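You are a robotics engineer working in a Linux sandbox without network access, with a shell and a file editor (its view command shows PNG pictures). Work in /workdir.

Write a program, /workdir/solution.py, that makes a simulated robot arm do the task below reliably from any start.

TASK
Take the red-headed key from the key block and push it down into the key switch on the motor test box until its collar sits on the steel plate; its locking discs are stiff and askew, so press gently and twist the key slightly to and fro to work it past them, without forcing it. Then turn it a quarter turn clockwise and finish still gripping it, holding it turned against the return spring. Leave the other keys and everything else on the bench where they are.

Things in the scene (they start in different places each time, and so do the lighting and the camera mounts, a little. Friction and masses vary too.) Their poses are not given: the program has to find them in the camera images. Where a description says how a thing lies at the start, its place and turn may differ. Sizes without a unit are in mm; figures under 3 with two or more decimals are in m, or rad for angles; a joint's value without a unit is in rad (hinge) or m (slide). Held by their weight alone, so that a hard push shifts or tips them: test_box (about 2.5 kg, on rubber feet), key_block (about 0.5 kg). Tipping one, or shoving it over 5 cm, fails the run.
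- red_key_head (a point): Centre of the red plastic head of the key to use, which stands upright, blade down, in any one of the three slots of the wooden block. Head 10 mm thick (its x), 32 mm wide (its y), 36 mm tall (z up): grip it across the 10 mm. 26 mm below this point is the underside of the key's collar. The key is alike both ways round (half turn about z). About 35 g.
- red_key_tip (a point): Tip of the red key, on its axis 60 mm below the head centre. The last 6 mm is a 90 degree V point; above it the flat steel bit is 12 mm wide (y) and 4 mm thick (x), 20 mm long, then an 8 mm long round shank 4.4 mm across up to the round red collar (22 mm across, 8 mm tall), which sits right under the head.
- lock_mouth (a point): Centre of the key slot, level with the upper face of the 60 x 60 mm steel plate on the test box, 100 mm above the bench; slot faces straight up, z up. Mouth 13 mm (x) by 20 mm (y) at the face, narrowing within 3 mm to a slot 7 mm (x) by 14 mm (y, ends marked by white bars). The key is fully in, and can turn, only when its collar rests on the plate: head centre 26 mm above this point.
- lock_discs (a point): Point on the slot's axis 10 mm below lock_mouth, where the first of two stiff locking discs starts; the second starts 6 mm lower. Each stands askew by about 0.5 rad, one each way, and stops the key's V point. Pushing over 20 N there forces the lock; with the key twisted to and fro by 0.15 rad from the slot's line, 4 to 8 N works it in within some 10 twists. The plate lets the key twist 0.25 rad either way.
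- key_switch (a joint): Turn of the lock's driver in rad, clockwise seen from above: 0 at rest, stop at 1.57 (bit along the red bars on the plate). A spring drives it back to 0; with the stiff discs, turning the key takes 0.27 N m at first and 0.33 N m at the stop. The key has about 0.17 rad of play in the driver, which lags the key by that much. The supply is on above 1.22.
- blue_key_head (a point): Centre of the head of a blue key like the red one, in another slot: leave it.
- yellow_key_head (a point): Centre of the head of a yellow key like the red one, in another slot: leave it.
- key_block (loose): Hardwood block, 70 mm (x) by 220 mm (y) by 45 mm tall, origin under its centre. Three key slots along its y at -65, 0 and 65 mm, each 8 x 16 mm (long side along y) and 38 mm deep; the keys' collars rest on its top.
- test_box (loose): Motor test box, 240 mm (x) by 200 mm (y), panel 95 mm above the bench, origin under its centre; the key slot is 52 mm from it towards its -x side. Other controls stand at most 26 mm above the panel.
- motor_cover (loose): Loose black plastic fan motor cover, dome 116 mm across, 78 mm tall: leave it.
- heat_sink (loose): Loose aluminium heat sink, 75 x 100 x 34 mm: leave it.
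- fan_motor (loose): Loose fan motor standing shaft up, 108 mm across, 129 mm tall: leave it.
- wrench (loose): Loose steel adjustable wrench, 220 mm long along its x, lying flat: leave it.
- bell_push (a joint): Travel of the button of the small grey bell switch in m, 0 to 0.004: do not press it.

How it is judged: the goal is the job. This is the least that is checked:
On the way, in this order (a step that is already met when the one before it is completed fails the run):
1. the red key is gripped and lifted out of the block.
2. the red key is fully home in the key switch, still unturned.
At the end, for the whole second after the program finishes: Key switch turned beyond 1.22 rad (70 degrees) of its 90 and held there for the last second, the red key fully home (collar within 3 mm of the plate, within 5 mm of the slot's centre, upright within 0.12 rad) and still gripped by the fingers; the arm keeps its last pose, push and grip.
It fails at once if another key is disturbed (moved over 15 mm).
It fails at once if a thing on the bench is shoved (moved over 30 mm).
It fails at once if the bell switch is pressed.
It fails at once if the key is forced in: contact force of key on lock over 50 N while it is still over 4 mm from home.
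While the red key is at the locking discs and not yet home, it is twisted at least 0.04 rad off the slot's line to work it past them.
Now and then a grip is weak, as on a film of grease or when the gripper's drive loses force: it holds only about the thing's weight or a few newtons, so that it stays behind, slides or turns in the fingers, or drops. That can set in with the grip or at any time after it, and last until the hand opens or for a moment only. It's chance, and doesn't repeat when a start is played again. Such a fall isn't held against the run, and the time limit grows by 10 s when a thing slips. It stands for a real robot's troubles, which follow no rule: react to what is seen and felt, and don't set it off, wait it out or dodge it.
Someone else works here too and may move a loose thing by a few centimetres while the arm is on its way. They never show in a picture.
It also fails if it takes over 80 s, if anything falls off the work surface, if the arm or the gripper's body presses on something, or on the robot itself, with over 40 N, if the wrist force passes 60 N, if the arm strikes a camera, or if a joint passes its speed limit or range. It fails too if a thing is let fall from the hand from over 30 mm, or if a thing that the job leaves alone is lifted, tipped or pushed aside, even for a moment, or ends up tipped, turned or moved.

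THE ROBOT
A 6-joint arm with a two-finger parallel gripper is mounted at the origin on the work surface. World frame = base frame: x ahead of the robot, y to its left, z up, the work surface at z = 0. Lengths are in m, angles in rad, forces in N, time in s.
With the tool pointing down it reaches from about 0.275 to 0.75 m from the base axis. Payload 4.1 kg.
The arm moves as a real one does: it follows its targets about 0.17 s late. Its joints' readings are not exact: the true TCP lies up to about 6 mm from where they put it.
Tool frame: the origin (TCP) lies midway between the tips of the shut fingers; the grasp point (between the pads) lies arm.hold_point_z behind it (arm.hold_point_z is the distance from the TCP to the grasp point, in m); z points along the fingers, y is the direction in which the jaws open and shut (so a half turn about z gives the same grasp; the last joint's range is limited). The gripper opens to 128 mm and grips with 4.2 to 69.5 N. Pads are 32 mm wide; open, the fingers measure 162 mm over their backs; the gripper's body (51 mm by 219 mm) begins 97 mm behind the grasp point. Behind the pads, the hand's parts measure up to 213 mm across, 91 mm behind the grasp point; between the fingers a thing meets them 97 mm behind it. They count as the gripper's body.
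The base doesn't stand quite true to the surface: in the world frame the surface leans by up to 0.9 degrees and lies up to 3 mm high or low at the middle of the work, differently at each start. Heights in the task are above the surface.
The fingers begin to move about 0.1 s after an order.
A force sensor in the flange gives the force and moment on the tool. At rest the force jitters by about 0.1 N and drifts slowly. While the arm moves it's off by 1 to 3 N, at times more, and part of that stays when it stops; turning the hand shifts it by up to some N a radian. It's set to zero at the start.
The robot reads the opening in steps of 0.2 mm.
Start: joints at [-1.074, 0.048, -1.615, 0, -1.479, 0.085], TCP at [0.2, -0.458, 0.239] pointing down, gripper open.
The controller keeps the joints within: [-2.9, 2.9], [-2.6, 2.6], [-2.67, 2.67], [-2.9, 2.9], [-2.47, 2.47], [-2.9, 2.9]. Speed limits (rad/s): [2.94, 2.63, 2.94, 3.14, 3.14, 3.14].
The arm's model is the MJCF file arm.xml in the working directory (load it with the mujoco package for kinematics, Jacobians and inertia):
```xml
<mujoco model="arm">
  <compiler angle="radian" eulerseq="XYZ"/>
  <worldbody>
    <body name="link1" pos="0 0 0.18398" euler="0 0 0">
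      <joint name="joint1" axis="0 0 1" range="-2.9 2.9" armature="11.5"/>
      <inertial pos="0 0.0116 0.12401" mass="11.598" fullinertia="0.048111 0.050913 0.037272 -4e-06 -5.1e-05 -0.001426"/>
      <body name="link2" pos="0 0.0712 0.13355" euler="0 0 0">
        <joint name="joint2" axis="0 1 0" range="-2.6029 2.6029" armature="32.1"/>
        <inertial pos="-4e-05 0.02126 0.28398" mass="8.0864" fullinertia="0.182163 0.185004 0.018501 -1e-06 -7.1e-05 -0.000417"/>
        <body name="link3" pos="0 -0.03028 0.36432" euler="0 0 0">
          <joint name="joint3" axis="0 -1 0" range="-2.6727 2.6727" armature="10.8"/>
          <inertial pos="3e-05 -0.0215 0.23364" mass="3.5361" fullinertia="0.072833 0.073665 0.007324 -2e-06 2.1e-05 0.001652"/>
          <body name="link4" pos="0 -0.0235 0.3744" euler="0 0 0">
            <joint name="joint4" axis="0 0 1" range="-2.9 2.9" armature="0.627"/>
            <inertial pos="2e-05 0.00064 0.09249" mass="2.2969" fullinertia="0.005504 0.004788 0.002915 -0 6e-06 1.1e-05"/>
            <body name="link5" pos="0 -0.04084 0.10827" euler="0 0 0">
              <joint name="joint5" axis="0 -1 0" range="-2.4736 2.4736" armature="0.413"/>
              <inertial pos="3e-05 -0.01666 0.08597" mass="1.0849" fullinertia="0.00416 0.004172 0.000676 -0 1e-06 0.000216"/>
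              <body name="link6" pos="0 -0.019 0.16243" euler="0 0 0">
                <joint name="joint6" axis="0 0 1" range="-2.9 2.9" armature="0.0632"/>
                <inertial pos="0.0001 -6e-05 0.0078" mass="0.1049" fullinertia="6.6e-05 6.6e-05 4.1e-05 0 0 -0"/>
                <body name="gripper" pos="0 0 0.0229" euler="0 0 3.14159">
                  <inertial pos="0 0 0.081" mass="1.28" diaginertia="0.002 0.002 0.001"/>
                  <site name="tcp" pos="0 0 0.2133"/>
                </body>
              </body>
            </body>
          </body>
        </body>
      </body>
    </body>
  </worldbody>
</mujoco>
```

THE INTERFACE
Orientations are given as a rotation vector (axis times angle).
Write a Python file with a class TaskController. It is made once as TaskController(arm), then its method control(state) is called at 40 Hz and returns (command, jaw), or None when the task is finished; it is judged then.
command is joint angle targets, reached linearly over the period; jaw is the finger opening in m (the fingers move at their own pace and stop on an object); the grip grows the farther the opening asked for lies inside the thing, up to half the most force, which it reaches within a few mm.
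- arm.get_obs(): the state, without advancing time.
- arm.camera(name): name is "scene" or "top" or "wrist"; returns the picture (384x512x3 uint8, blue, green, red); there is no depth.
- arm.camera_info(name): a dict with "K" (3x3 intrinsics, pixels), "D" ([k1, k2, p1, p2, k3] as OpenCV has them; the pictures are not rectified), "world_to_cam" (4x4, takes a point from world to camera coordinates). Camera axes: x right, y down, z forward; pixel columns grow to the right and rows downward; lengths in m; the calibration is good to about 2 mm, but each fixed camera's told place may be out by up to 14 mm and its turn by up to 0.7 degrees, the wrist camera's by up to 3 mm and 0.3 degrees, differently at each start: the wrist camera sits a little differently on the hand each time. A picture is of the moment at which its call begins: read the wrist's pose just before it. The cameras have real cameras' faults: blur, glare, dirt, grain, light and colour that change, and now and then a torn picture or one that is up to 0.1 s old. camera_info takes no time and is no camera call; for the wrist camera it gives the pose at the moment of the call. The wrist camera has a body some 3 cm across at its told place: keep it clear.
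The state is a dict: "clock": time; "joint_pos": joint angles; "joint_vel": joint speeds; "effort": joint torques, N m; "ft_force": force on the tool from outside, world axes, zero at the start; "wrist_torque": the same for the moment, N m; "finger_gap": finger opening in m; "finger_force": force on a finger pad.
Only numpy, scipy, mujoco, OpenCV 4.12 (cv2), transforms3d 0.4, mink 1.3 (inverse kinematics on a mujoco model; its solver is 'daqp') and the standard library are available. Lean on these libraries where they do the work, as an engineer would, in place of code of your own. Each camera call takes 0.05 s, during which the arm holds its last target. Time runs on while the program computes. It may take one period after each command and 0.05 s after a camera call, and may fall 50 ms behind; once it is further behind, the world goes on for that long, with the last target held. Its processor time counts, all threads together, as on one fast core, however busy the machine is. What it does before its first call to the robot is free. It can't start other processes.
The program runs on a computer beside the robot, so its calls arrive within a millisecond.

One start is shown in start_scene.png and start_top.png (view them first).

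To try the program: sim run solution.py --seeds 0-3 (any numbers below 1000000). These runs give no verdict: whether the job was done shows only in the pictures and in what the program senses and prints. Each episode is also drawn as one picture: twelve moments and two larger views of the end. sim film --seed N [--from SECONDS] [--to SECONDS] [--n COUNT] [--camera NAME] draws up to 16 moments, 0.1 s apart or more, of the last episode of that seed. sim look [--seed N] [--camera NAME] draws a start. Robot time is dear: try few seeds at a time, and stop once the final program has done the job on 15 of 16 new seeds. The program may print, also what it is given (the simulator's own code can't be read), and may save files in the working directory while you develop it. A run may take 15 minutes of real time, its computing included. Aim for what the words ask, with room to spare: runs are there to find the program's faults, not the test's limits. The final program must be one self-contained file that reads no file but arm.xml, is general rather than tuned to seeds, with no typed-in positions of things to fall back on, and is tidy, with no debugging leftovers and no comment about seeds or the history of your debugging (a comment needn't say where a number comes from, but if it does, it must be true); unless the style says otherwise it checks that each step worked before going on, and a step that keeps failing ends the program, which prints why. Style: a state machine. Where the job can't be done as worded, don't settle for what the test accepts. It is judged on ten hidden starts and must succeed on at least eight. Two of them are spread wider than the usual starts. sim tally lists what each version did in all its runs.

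```bash
cd /workdir; ls -la; sim --help; sim run --help; sim film --help; sim look --help; nproc; python3 --version
```

View /workdir/start_scene.png

View /workdir/start_top.png

```text
total 492
drwxr-xr-x  3 agent agent   4096 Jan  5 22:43 .
drwxr-xr-x 23 root  root    4096 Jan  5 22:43 ..
-rw-r--r--  1 agent agent   2093 Jan  1  1970 arm.xml
drwxr-xr-x  2 agent agent   4096 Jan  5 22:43 pics
-rw-r--r--  1 agent agent 229871 Jan  1  1970 start_scene.png
-rw-r--r--  1 agent agent 252843 Jan  1  1970 start_top.png
usage: sim [-h] {run,look,film,tally} ...

positional arguments:
  {run,look,film,tally}

options:
  -h, --help            show this help message and exit
usage: sim run [-h] [--seeds SEEDS] [--film] program

positional arguments:
  program

options:
  -h, --help     show this help message and exit
  --seeds SEEDS
  --film
usage: sim film [-h] [--seed SEED] [--from START] [--to STOP] [--n N]
                [--camera CAMERA]

options:
  -h, --help       show this help message and exit
  --seed SEED
  --from START
  --to STOP
  --n N
  --camera CAMERA
usage: sim look [-h] [--seed SEED] [--camera CAMERA]

options:
  -h, --help       show this help message and exit
  --seed SEED
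  --camera CAMERA
4
Python 3.13.15
```

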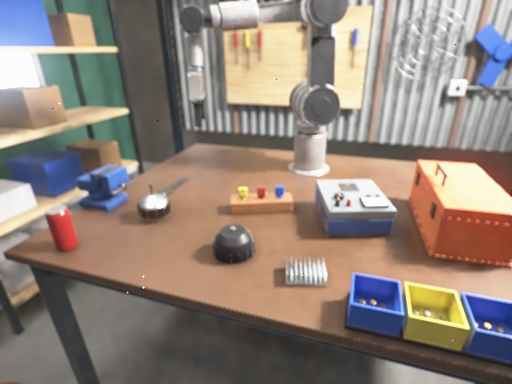

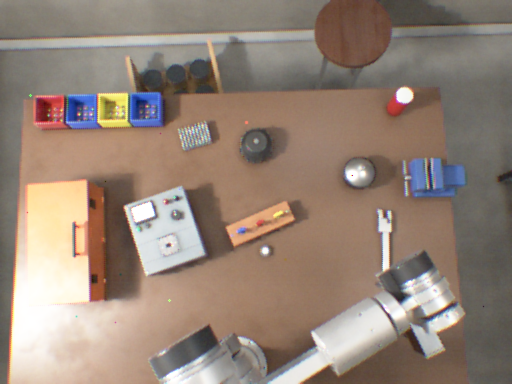

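```bash
cd /workdir; ls pics; sim tally; for s in 0 1 2 3 4 5; do sim look --seed $s --camera top; done; sim look --seed 0 --camera wrist; ls pics
```

```text
no runs yet
picture: /workdir/pics/look_1.png
picture: /workdir/pics/look_2.png
picture: /workdir/pics/look_3.png
picture: /workdir/pics/look_4.png
picture: /workdir/pics/look_5.png
picture: /workdir/pics/look_6.png
picture: /workdir/pics/look_7.png
look_1.png
look_2.png
look_3.png
look_4.png
look_5.png
look_6.png
look_7.png
```

```bash
cd /workdir; python3 -c "
import cv2,numpy as np
ims=[cv2.imread(f'pics/look_{i}.png') for i in range(1,8)]
print([i.shape for i in ims])
cv2.imwrite('m.png',np.vstack([np.hstack(ims[:3]),np.hstack(ims[3:6])]))"
```

View /workdir/m.png

View /workdir/pics/look_7.png

```text
[(384, 512, 3), (384, 512, 3), (384, 512, 3), (384, 512, 3), (384, 512, 3), (384, 512, 3), (384, 512, 3)]
```

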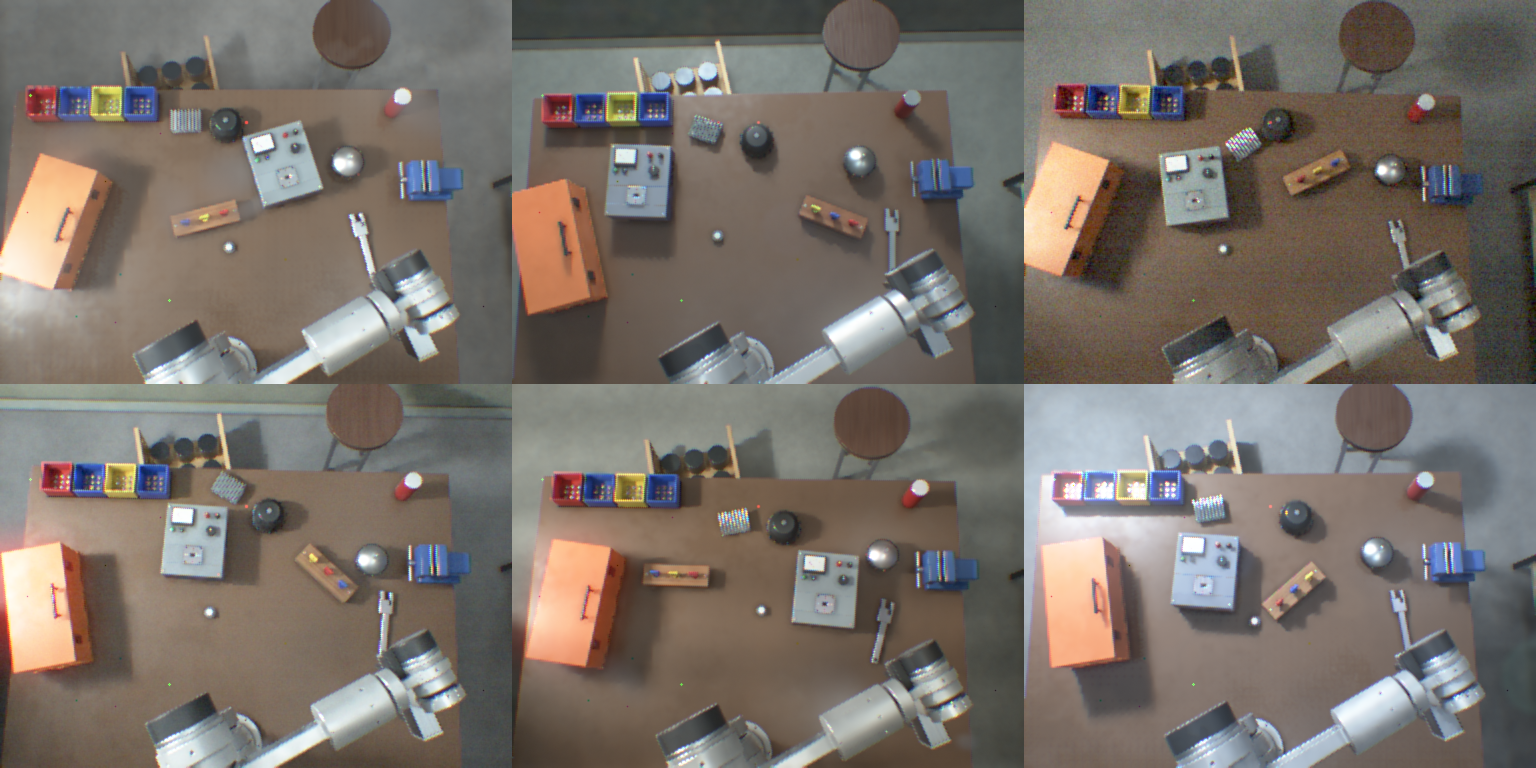

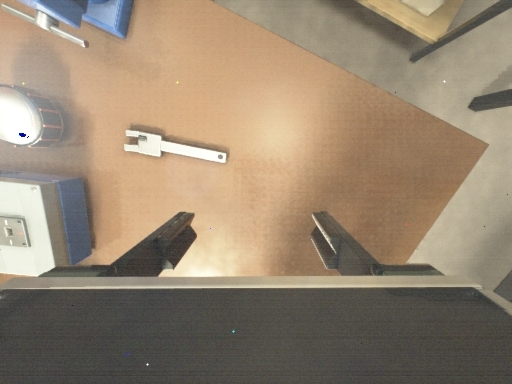

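```bash
cd /workdir; mkdir -p data; cat > probe.py <<'E'
import numpy as np, mujoco, os, sys
np.set_printoptions(precision=4,suppress=True)
class TaskController:
    def __init__(s,arm):
        s.arm=arm
        print([a for a in dir(arm) if not a.startswith('_')], arm.hold_point_z)
        o=arm.get_obs(); print(o)
        m=mujoco.MjModel.from_xml_path('arm.xml'); d=mujoco.MjData(m); d.qpos[:]=o['joint_pos']; mujoco.mj_kinematics(m,d)
        T=np.eye(4); T[:3,:3]=d.site_xmat[0].reshape(3,3); T[:3,3]=d.site_xpos[0]; print(T)
        for c in ['top','scene','wrist']:
            i=arm.camera_info(c); print(c,np.array(i['K']),i['D']); W=np.linalg.inv(i['world_to_cam']); print(W)
        print(np.linalg.inv(T)@W)
    def control(s,st): return None
E
sim run probe.py --seeds 0-1
```

```text
seed 0: ran (1.3 s)
  peaks (forces smoothed over 0.04 s; joint_speed as a share of its limit): {'wrist_N': 0.02, 'joint_speed': 0.0}
  printed:
    ['Unreachable', 'camera', 'camera_info', 'get_obs', 'hold_point_z'] 0.0115
    {'clock': 0.0, 'joint_pos': array([-1.0741,  0.0486, -1.6145,  0.0001, -1.479 ,  0.0848]), 'joint_vel': array([ 0.0008, -0.0006, -0.0015, -0.0011, -0.0018, -0.0004]), 'effort': array([ -0.1695, -32.3817,  32.2378,  -1.4327,   0.0912,   0.0042]), 'ft_force': array([0., 0., 0.]), 'wrist_torque': array([-0.0001, -0.0013,  0.0008]), 'finger_force': 0.0, 'finger_gap': 0.128528}
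    [[ 0.4003 -0.9164 -0.0001  0.2001]
     [-0.9164 -0.4003  0.0004 -0.4582]
     [-0.0004 -0.0001 -1.      0.2383]
     [ 0.      0.      0.      1.    ]]
    top [[489.2587   0.     254.732 ]
     [  0.     488.9173 195.5107]
     [  0.       0.       1.    ]] [0. 0. 0. 0. 0.]
    [[-0.013  -0.9842  0.1768  0.2759]
     [-0.9999  0.0142  0.0058 -0.1054]
     [-0.0083 -0.1767 -0.9842  1.6498]
     [ 0.      0.      0.      1.    ]]
    scene [[312.232   0.    260.212]
     [  0.    311.792 192.116]
     [  0.      0.      1.   ]] [-0.0514  0.0587 -0.0005  0.0008 -0.0193]
    [[-0.3215  0.4347 -0.8412  1.403 ]
     [ 0.9466  0.1679 -0.2751  0.2027]
     [ 0.0217 -0.8848 -0.4655  0.567 ]
     [ 0.      0.      0.      1.    ]]
    wrist [[187.1035   0.     264.0593]
     [  0.     186.7556 196.0485]
     [  0.       0.       1.    ]] [0. 0. 0. 0. 0.]
    [[-0.9164 -0.3854 -0.1077  0.2226]
     [-0.4002  0.8824  0.2476 -0.5416]
     [-0.0004  0.27   -0.9629  0.4327]
     [ 0.      0.      0.      1.    ]]
    [[-0.0001 -0.963  -0.2696  0.0854]
     [ 1.     -0.0001 -0.0003  0.0128]
     [ 0.0003 -0.2696  0.963  -0.1944]
     [ 0.      0.      0.      1.    ]]
seed 1: ran (1.3 s)
  peaks (forces smoothed over 0.04 s; joint_speed as a share of its limit): {'wrist_N': 0.03, 'joint_speed': 0.0}
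  printed:
    ['Unreachable', 'camera', 'camera_info', 'get_obs', 'hold_point_z'] 0.0115
    {'clock': 0.0, 'joint_pos': array([-1.0741,  0.0482, -1.6156,  0.0001, -1.4789,  0.0849]), 'joint_vel': array([-0.0003,  0.0004, -0.0016, -0.0001,  0.0019,  0.0013]), 'effort': array([  0.3448, -36.5909,  30.3449,  -1.3617,   0.0887,   0.0099]), 'ft_force': array([0., 0., 0.]), 'wrist_torque': array([0.0147, 0.0098, 0.0055]), 'finger_force': 0.0, 'finger_gap': 0.128528}
    [[ 0.4002 -0.9164 -0.0005  0.1999]
     [-0.9164 -0.4002  0.001  -0.4577]
     [-0.0012  0.     -1.      0.238 ]
     [ 0.      0.      0.      1.    ]]
    top [[489.2587   0.     254.732 ]
     [  0.     488.9173 195.5107]
     [  0.       0.       1.    ]] [0. 0. 0. 0. 0.]
    [[-0.0197 -0.985   0.1713  0.2687]
     [-0.9998  0.0211  0.0063 -0.0767]
     [-0.0099 -0.1711 -0.9852  1.6654]
     [ 0.      0.      0.      1.    ]]
    scene [[312.232   0.    260.212]
     [  0.    311.792 192.116]
     [  0.      0.      1.   ]] [-0.0514  0.0587 -0.0005  0.0008 -0.0193]
    [[-0.2948  0.4119 -0.8622  1.4155]
     [ 0.9555  0.1403 -0.2597  0.1887]
     [ 0.014  -0.9004 -0.4349  0.5049]
     [ 0.      0.      0.      1.    ]]
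    wrist [[187.1035   0.     264.0593]
     [  0.     186.7556 196.0485]
     [  0.       0.       1.    ]] [0. 0. 0. 0. 0.]
    [[-0.9164 -0.3853 -0.1081  0.2225]
     [-0.4002  0.8822  0.2482 -0.5413]
     [-0.0003  0.2707 -0.9627  0.4323]
     [ 0.      0.      0.      1.    ]]
    [[-0.0001 -0.963  -0.2696  0.0854]
     [ 1.      0.     -0.0003  0.0128]
     [ 0.0003 -0.2696  0.963  -0.1944]
     [ 0.      0.      0.      1.    ]]
2 run
```

```bash
cd /workdir; mkdir -p tops; for i in 1 2 3 4 5 6; do cp pics/look_$i.png tops/$((i-1)).png; done; for s in $(seq 6 35); do p=$(sim look --seed $s --camera top | awk '{print $2}'); cp $p tops/$s.png; done; python3 -c "
import cv2,numpy as np
ims=[cv2.imread(f'tops/{i}.png')[70:310,20:470] for i in range(6,30)]
cv2.imwrite('m.png',np.vstack([np.hstack(ims[k:k+4]) for k in range(0,24,4)]))
a=cv2.imread('tops/0.png')[110:260,160:360];b=cv2.imread('tops/2.png')[110:260,130:330]
cv2.imwrite('m2.png',cv2.resize(np.hstack([a,b]),None,fx=4,fy=4,interpolation=cv2.INTER_CUBIC))"; sim tally
```

View /workdir/m.png

View /workdir/m2.png

```text
version 1, probe.py: 2 runs, on seeds 0-1; peak wrist force 0 N, highest fall 0 mm, largest shift of a thing to be left alone 0 mm
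The program as it stands hasn't run.
```

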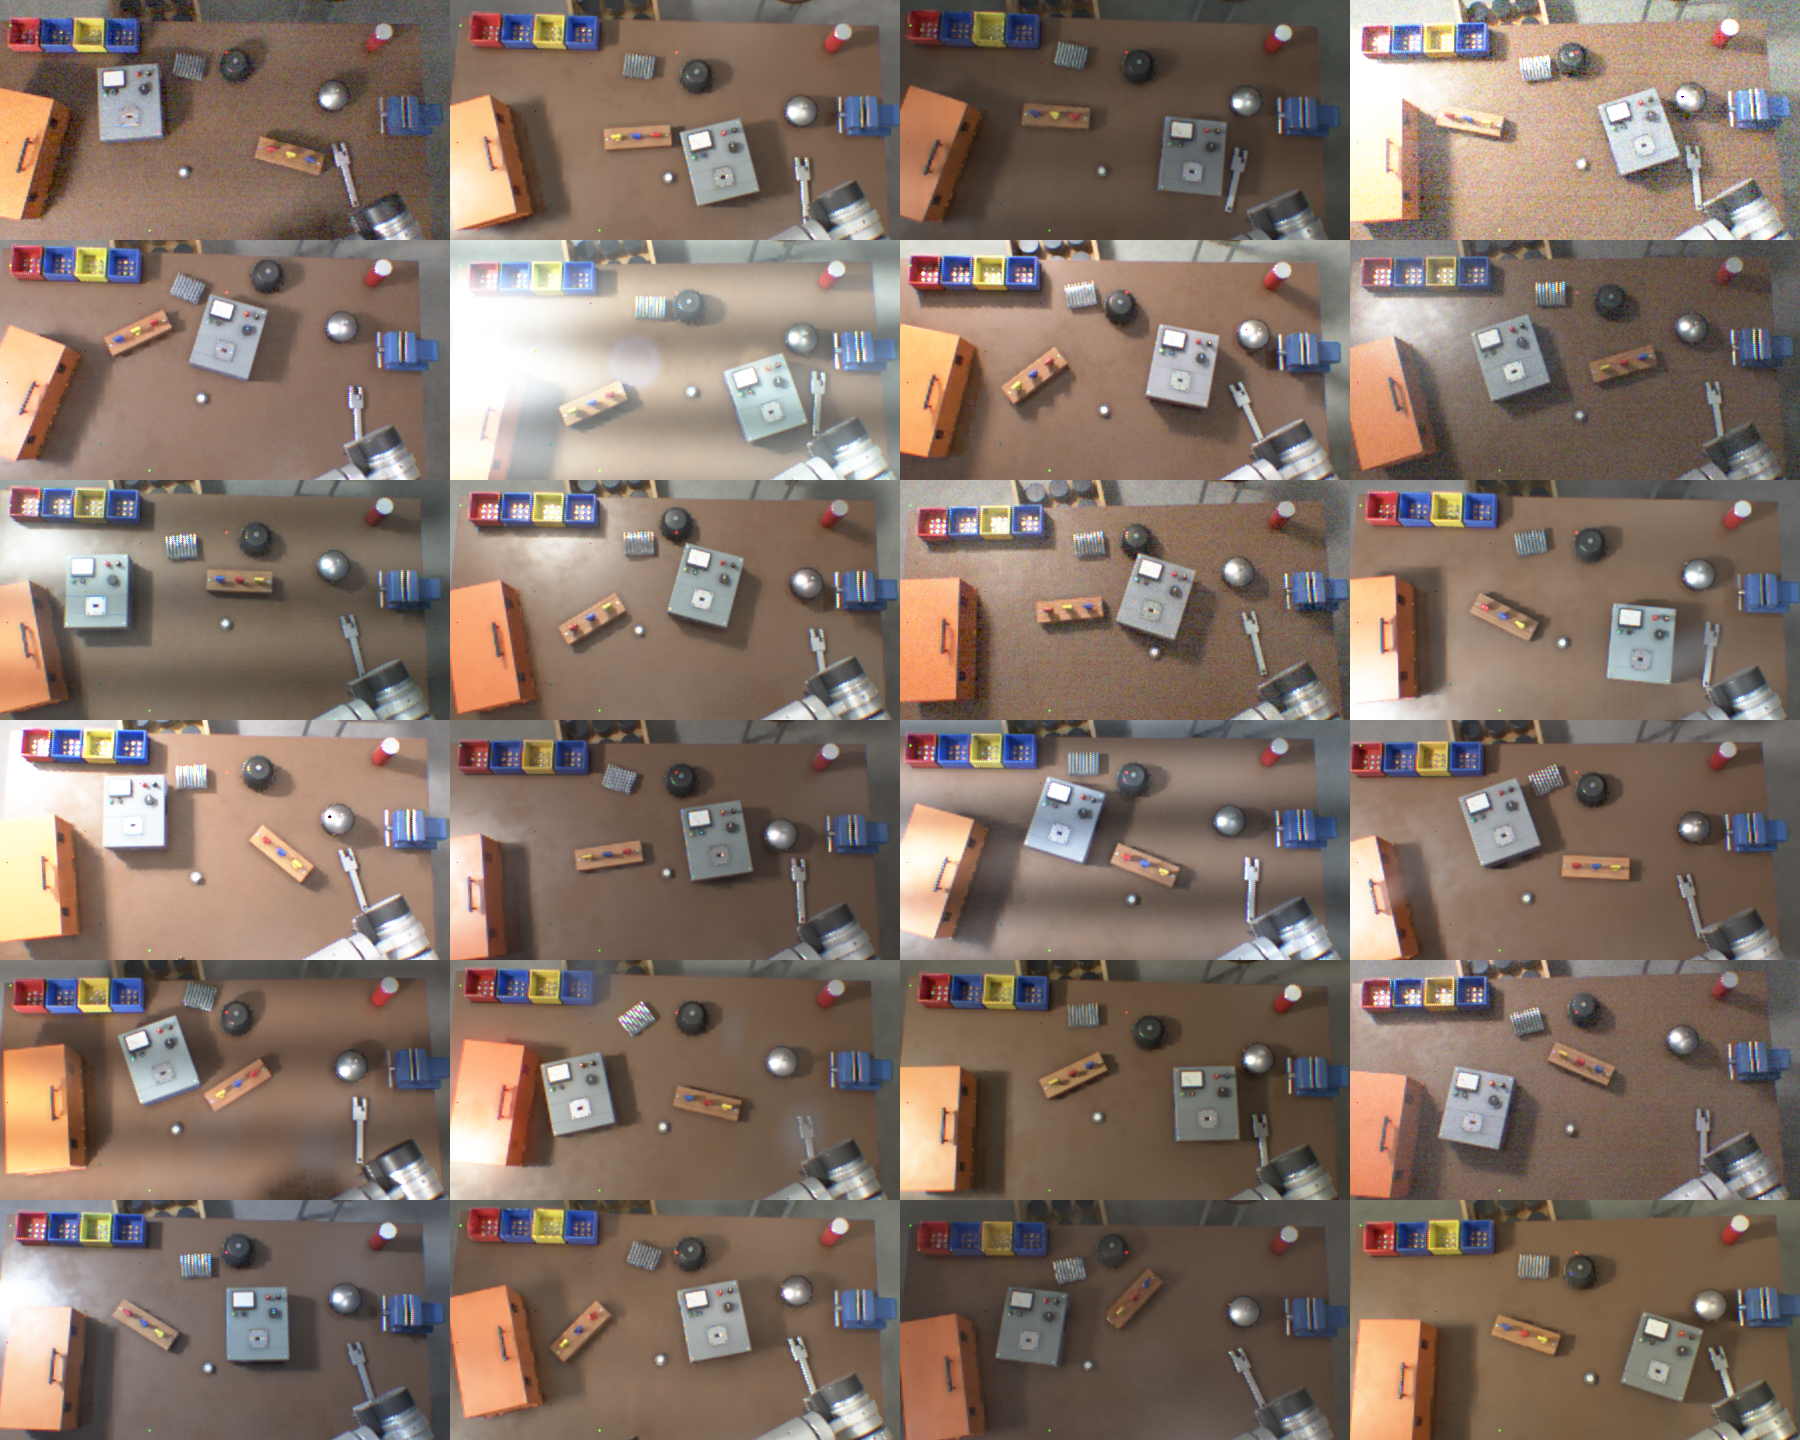

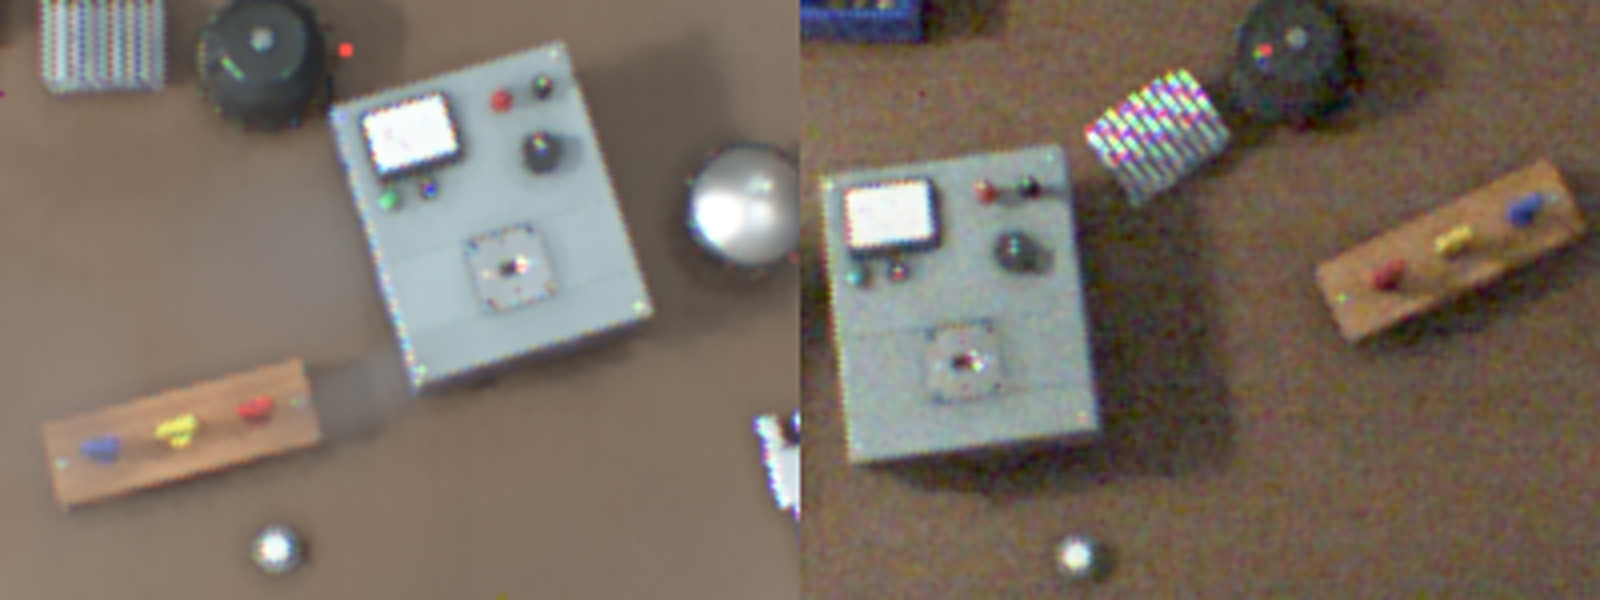

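```bash
cd /workdir; cat > vis0.py <<'E'
import numpy as np, cv2, itertools, time
def rot2(a): return np.array([[np.cos(a),-np.sin(a)],[np.sin(a),np.cos(a)]])
class View:
    def __init__(s,img,K,D,W): s.image=img.astype(np.float32); s.K=np.array(K,float); s.D=np.array(D,float); s.W=np.array(W,float)
    def ortho(s,centre,yaw,size,res):
        """rows along x, columns along y"""
        n=np.round(np.array(size)/res).astype(int)|1
        A=np.zeros((4,3)); R=rot2(yaw)*res
        A[:2,0]=R[:,1]; A[:2,1]=R[:,0]; A[:2,2]=np.array(centre[:2])-R@((n-1)/2); A[2,2]=centre[2]; A[3,2]=1
        H=s.K@s.W[:3]@A
        return cv2.warpPerspective(s.image,H,(int(n[1]),int(n[0])),flags=cv2.INTER_LINEAR|cv2.WARP_INVERSE_MAP,borderMode=cv2.BORDER_REPLICATE)
def blur(a,s): return cv2.GaussianBlur(a,(0,0),s)
def shifted(a,d): return cv2.warpAffine(a,np.float32([[1,0,-d[1]],[0,1,-d[0]]]),a.shape[::-1])
def find_keys(v,centre=(0.5,0),size=(0.7,1.2),res=0.003):
    im=v.ortho((*centre,0.075),0,size,res)
    L=np.log(blur(im,0.004/res)+15)
    bg=np.log(cv2.medianBlur(np.clip(im,0,255).astype(np.uint8),int(0.05/res)|1).astype(np.float32)+15)
    b,g,r=cv2.split(L-bg)
    maps=[r-g-0.5*np.maximum(b-g,0)*0, np.minimum(g-b,3*(g-r)+0.15), b-r-np.maximum(r,0)]
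    maps=[cv2.dilate(np.sqrt(np.clip(m,0,0.6)),np.ones((3,3))) for m in maps]
    best=[]
    for a in np.arange(-np.pi/2,np.pi/2,0.06):
        d=rot2(a)[:,1]*0.065/res
        S=[[shifted(m,k*d) if k else m for k in (-1,0,1)] for m in maps]
        gap=sum(shifted(np.maximum.reduce(maps),k*d) for k in(-.5,.5))/2
        for p in itertools.permutations(range(3)):
            sc=np.cbrt(S[0][p[0]]*S[1][p[1]]*S[2][p[2]])-0.5*gap
            _,mx,_,loc=cv2.minMaxLoc(blur(sc,0.8))
            c=np.array(centre)+(np.array(loc[::-1])-(np.array(sc.shape)-1)/2)*res
            best.append((mx,c,a,p))
    best.sort(key=lambda t:-t[0])
    sec=[t[0] for t in best if np.linalg.norm(t[1]-best[0][1])>0.03]
    return best[0],sec[0] if sec else 0
def find_box(v,centre=(0.55,0),size=(0.9,1.4),res=0.005):
    im=v.ortho((*centre,0.095),0,size,res)
    L=np.log(blur(im,0.8)+15); c=np.minimum(L[...,0]-L[...,2],0.15)
    x,y=np.mgrid[-34:35,-34:35]*res
    best=[]
    for a in np.arange(-np.pi/2,np.pi/2,0.05):
        u=np.cos(a)*x+np.sin(a)*y; w=-np.sin(a)*x+np.cos(a)*y
        d=np.maximum(abs(u)-.12,abs(w)-.1)
        t=(-np.tanh(d/.004)*np.exp(-(d/.015)**2)).astype(np.float32); t[t>0]/=t[t>0].sum(); t[t<0]/=-t[t<0].sum()
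        sc=np.sqrt(np.maximum(cv2.filter2D(c,-1,t),0)*np.maximum(cv2.filter2D(L[...,1],-1,t),0))
        _,mx,_,loc=cv2.minMaxLoc(sc)
        best.append((mx,np.array(centre)+(np.array(loc[::-1])-(np.array(sc.shape)-1)/2)*res,a))
    best.sort(key=lambda t:-t[0])
    sec=[t[0] for t in best if np.linalg.norm(t[1]-best[0][1])>0.05]
    return best[0],sec[0] if sec else 0
if __name__=='__main__':
    np.set_printoptions(precision=3,suppress=True)
    K=[[489.2587,0,254.732],[0,488.9173,195.5107],[0,0,1]]
    W=np.linalg.inv([[-0.013,-0.9842,0.1768,0.2759],[-0.9999,0.0142,0.0058,-0.1054],[-0.0083,-0.1767,-0.9842,1.6498],[0,0,0,1]])
    out=[]
    for i in range(36):
        v=View(cv2.imread(f'tops/{i}.png'),K,[0]*5,W); t=time.process_time()
        k,ks=find_keys(v); b,bs=find_box(v)
        print(i,'%.2f %.2f'%(k[0],ks),k[1],'%.2f'%k[2],k[3],'| %.2f %.2f'%(b[0],bs),b[1],'%.2f'%b[2],'%.2fs'%(time.process_time()-t))
        out.append(np.vstack([v.ortho((*k[1],.075),k[2],(.1,.26),.0015),v.ortho((*b[1],.095),b[2],(.28,.26),.0015)]))
    cv2.imwrite('m.png',np.vstack([np.hstack(out[k:k+9]) for k in range(0,36,9)]))
E
python3 vis0.py
```

View /workdir/m.png

```text
0 0.57 0.35 [0.491 0.069] 0.23 (0, 1, 2) | 0.34 0.13 [ 0.665 -0.185] 0.28 0.59s
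1 0.58 0.49 [ 0.494 -0.315] -0.37 (0, 2, 1) | 0.35 0.28 [0.615 0.32 ] -0.07 0.62s
2 0.55 0.40 [ 0.641 -0.222] 0.53 (2, 1, 0) | 0.41 0.18 [0.595 0.18 ] 0.13 0.63s
3 0.55 0.35 [ 0.581 -0.327] -0.79 (1, 2, 0) | 0.35 0.34 [0.69 0.1 ] -0.07 0.59s
4 0.51 0.39 [0.587 0.21 ] -0.07 (0, 1, 2) | 0.37 0.21 [ 0.525 -0.285] -0.12 0.58s
5 0.54 0.36 [ 0.527 -0.144] 0.71 (2, 0, 1) | 0.25 0.16 [0.59 0.14] -0.07 0.59s
6 0.51 0.44 [ 0.458 -0.276] -0.31 (2, 1, 0) | 0.41 0.00 [0.64  0.245] 0.08 0.57s
7 0.60 0.35 [0.527 0.063] 0.05 (0, 2, 1) | 0.39 0.27 [ 0.44 -0.2 ] 0.23 0.55s
8 0.54 0.33 [0.599 0.168] -0.07 (0, 1, 2) | 0.32 0.13 [ 0.455 -0.275] -0.12 0.56s
9 0.39 0.36 [0.587 0.285] -0.19 (2, 0, 1) | 0.33 0.20 [ 0.535 -0.265] 0.28 0.55s
10 0.52 0.38 [0.68  0.231] 0.41 (0, 1, 2) | 0.35 0.18 [ 0.655 -0.075] -0.32 0.56s
11 0.34 0.25 [0.443 0.21 ] 0.41 (0, 2, 1) | 0.22 0.08 [ 0.455 -0.345] 0.28 0.56s
12 0.52 0.35 [0.533 0.231] 0.71 (0, 2, 1) | 0.40 0.24 [ 0.555 -0.25 ] -0.22 0.59s
13 0.48 0.44 [ 0.569 -0.222] 0.23 (1, 2, 0) | 0.23 0.14 [0.59  0.145] 0.33 0.66s
14 0.55 0.36 [ 0.653 -0.114] -0.07 (1, 0, 2) | 0.23 0.17 [0.615 0.35 ] -0.02 0.60s
15 0.53 0.39 [0.527 0.21 ] 0.59 (2, 0, 1) | 0.36 0.20 [ 0.625 -0.165] -0.27 0.58s
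16 0.48 0.44 [0.557 0.123] 0.11 (2, 1, 0) | 0.37 0.18 [ 0.59  -0.165] -0.32 0.60s
17 0.52 0.36 [0.527 0.174] -0.43 (2, 0, 1) | 0.36 0.21 [ 0.435 -0.27 ] -0.12 0.60s
18 0.49 0.34 [ 0.533 -0.246] -0.73 (2, 0, 1) | 0.29 0.14 [0.68 0.23] -0.02 0.57s
19 0.53 0.34 [0.536 0.159] 0.11 (0, 2, 1) | 0.37 0.13 [ 0.575 -0.195] 0.13 0.56s
20 0.57 0.38 [ 0.497 -0.129] -0.37 (2, 0, 1) | 0.33 0.15 [0.65 0.13] -0.32 0.58s
21 0.57 0.40 [ 0.491 -0.129] -0.07 (2, 0, 1) | 0.35 0.21 [0.64 0.18] 0.33 0.56s
22 0.53 0.39 [ 0.566 -0.105] 0.53 (0, 2, 1) | 0.37 0.15 [0.645 0.15 ] 0.33 0.56s
23 0.55 0.36 [ 0.503 -0.168] -0.25 (1, 0, 2) | 0.48 0.24 [0.54 0.25] 0.23 0.57s
24 0.53 0.35 [0.608 0.111] 0.41 (1, 2, 0) | 0.36 0.18 [ 0.5  -0.32] -0.02 0.57s
25 0.49 0.38 [ 0.647 -0.081] -0.43 (1, 2, 0) | 0.32 0.18 [0.49 0.25] -0.17 0.59s
26 0.54 0.42 [0.575 0.204] -0.55 (2, 0, 1) | 0.34 0.16 [ 0.565 -0.165] -0.02 0.55s
27 0.58 0.34 [0.551 0.255] 0.77 (0, 2, 1) | 0.36 0.19 [ 0.575 -0.19 ] 0.18 0.57s
28 0.50 0.40 [ 0.653 -0.093] 0.77 (1, 2, 0) | 0.31 0.14 [0.56  0.235] -0.12 0.55s
29 0.52 0.41 [0.536 0.102] -0.25 (1, 0, 2) | 0.33 0.24 [ 0.455 -0.34 ] -0.32 0.59s
30 0.54 0.39 [0.437 0.183] -0.13 (2, 0, 1) | 0.39 0.34 [ 0.55 -0.28] 0.28 0.56s
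31 0.52 0.42 [0.587 0.186] -0.19 (1, 2, 0) | 0.37 0.15 [ 0.6   -0.185] -0.37 0.56s
32 0.50 0.30 [0.641 0.126] 0.11 (2, 1, 0) | 0.30 0.12 [ 0.545 -0.215] 0.33 0.56s
33 0.53 0.34 [ 0.572 -0.291] -0.25 (0, 2, 1) | 0.41 0.00 [0.53  0.215] -0.12 0.57s
34 0.53 0.37 [ 0.572 -0.24 ] 0.23 (1, 0, 2) | 0.41 0.16 [0.505 0.215] 0.18 0.55s
35 0.57 0.41 [0.641 0.207] 0.11 (2, 1, 0) | 0.36 0.17 [ 0.65 -0.28] -0.32 0.57s
[ WARN:0@21.096] global loadsave.cpp:1063 imwrite_ Unsupported depth image for selected encoder is fallbacked to CV_8U.
```

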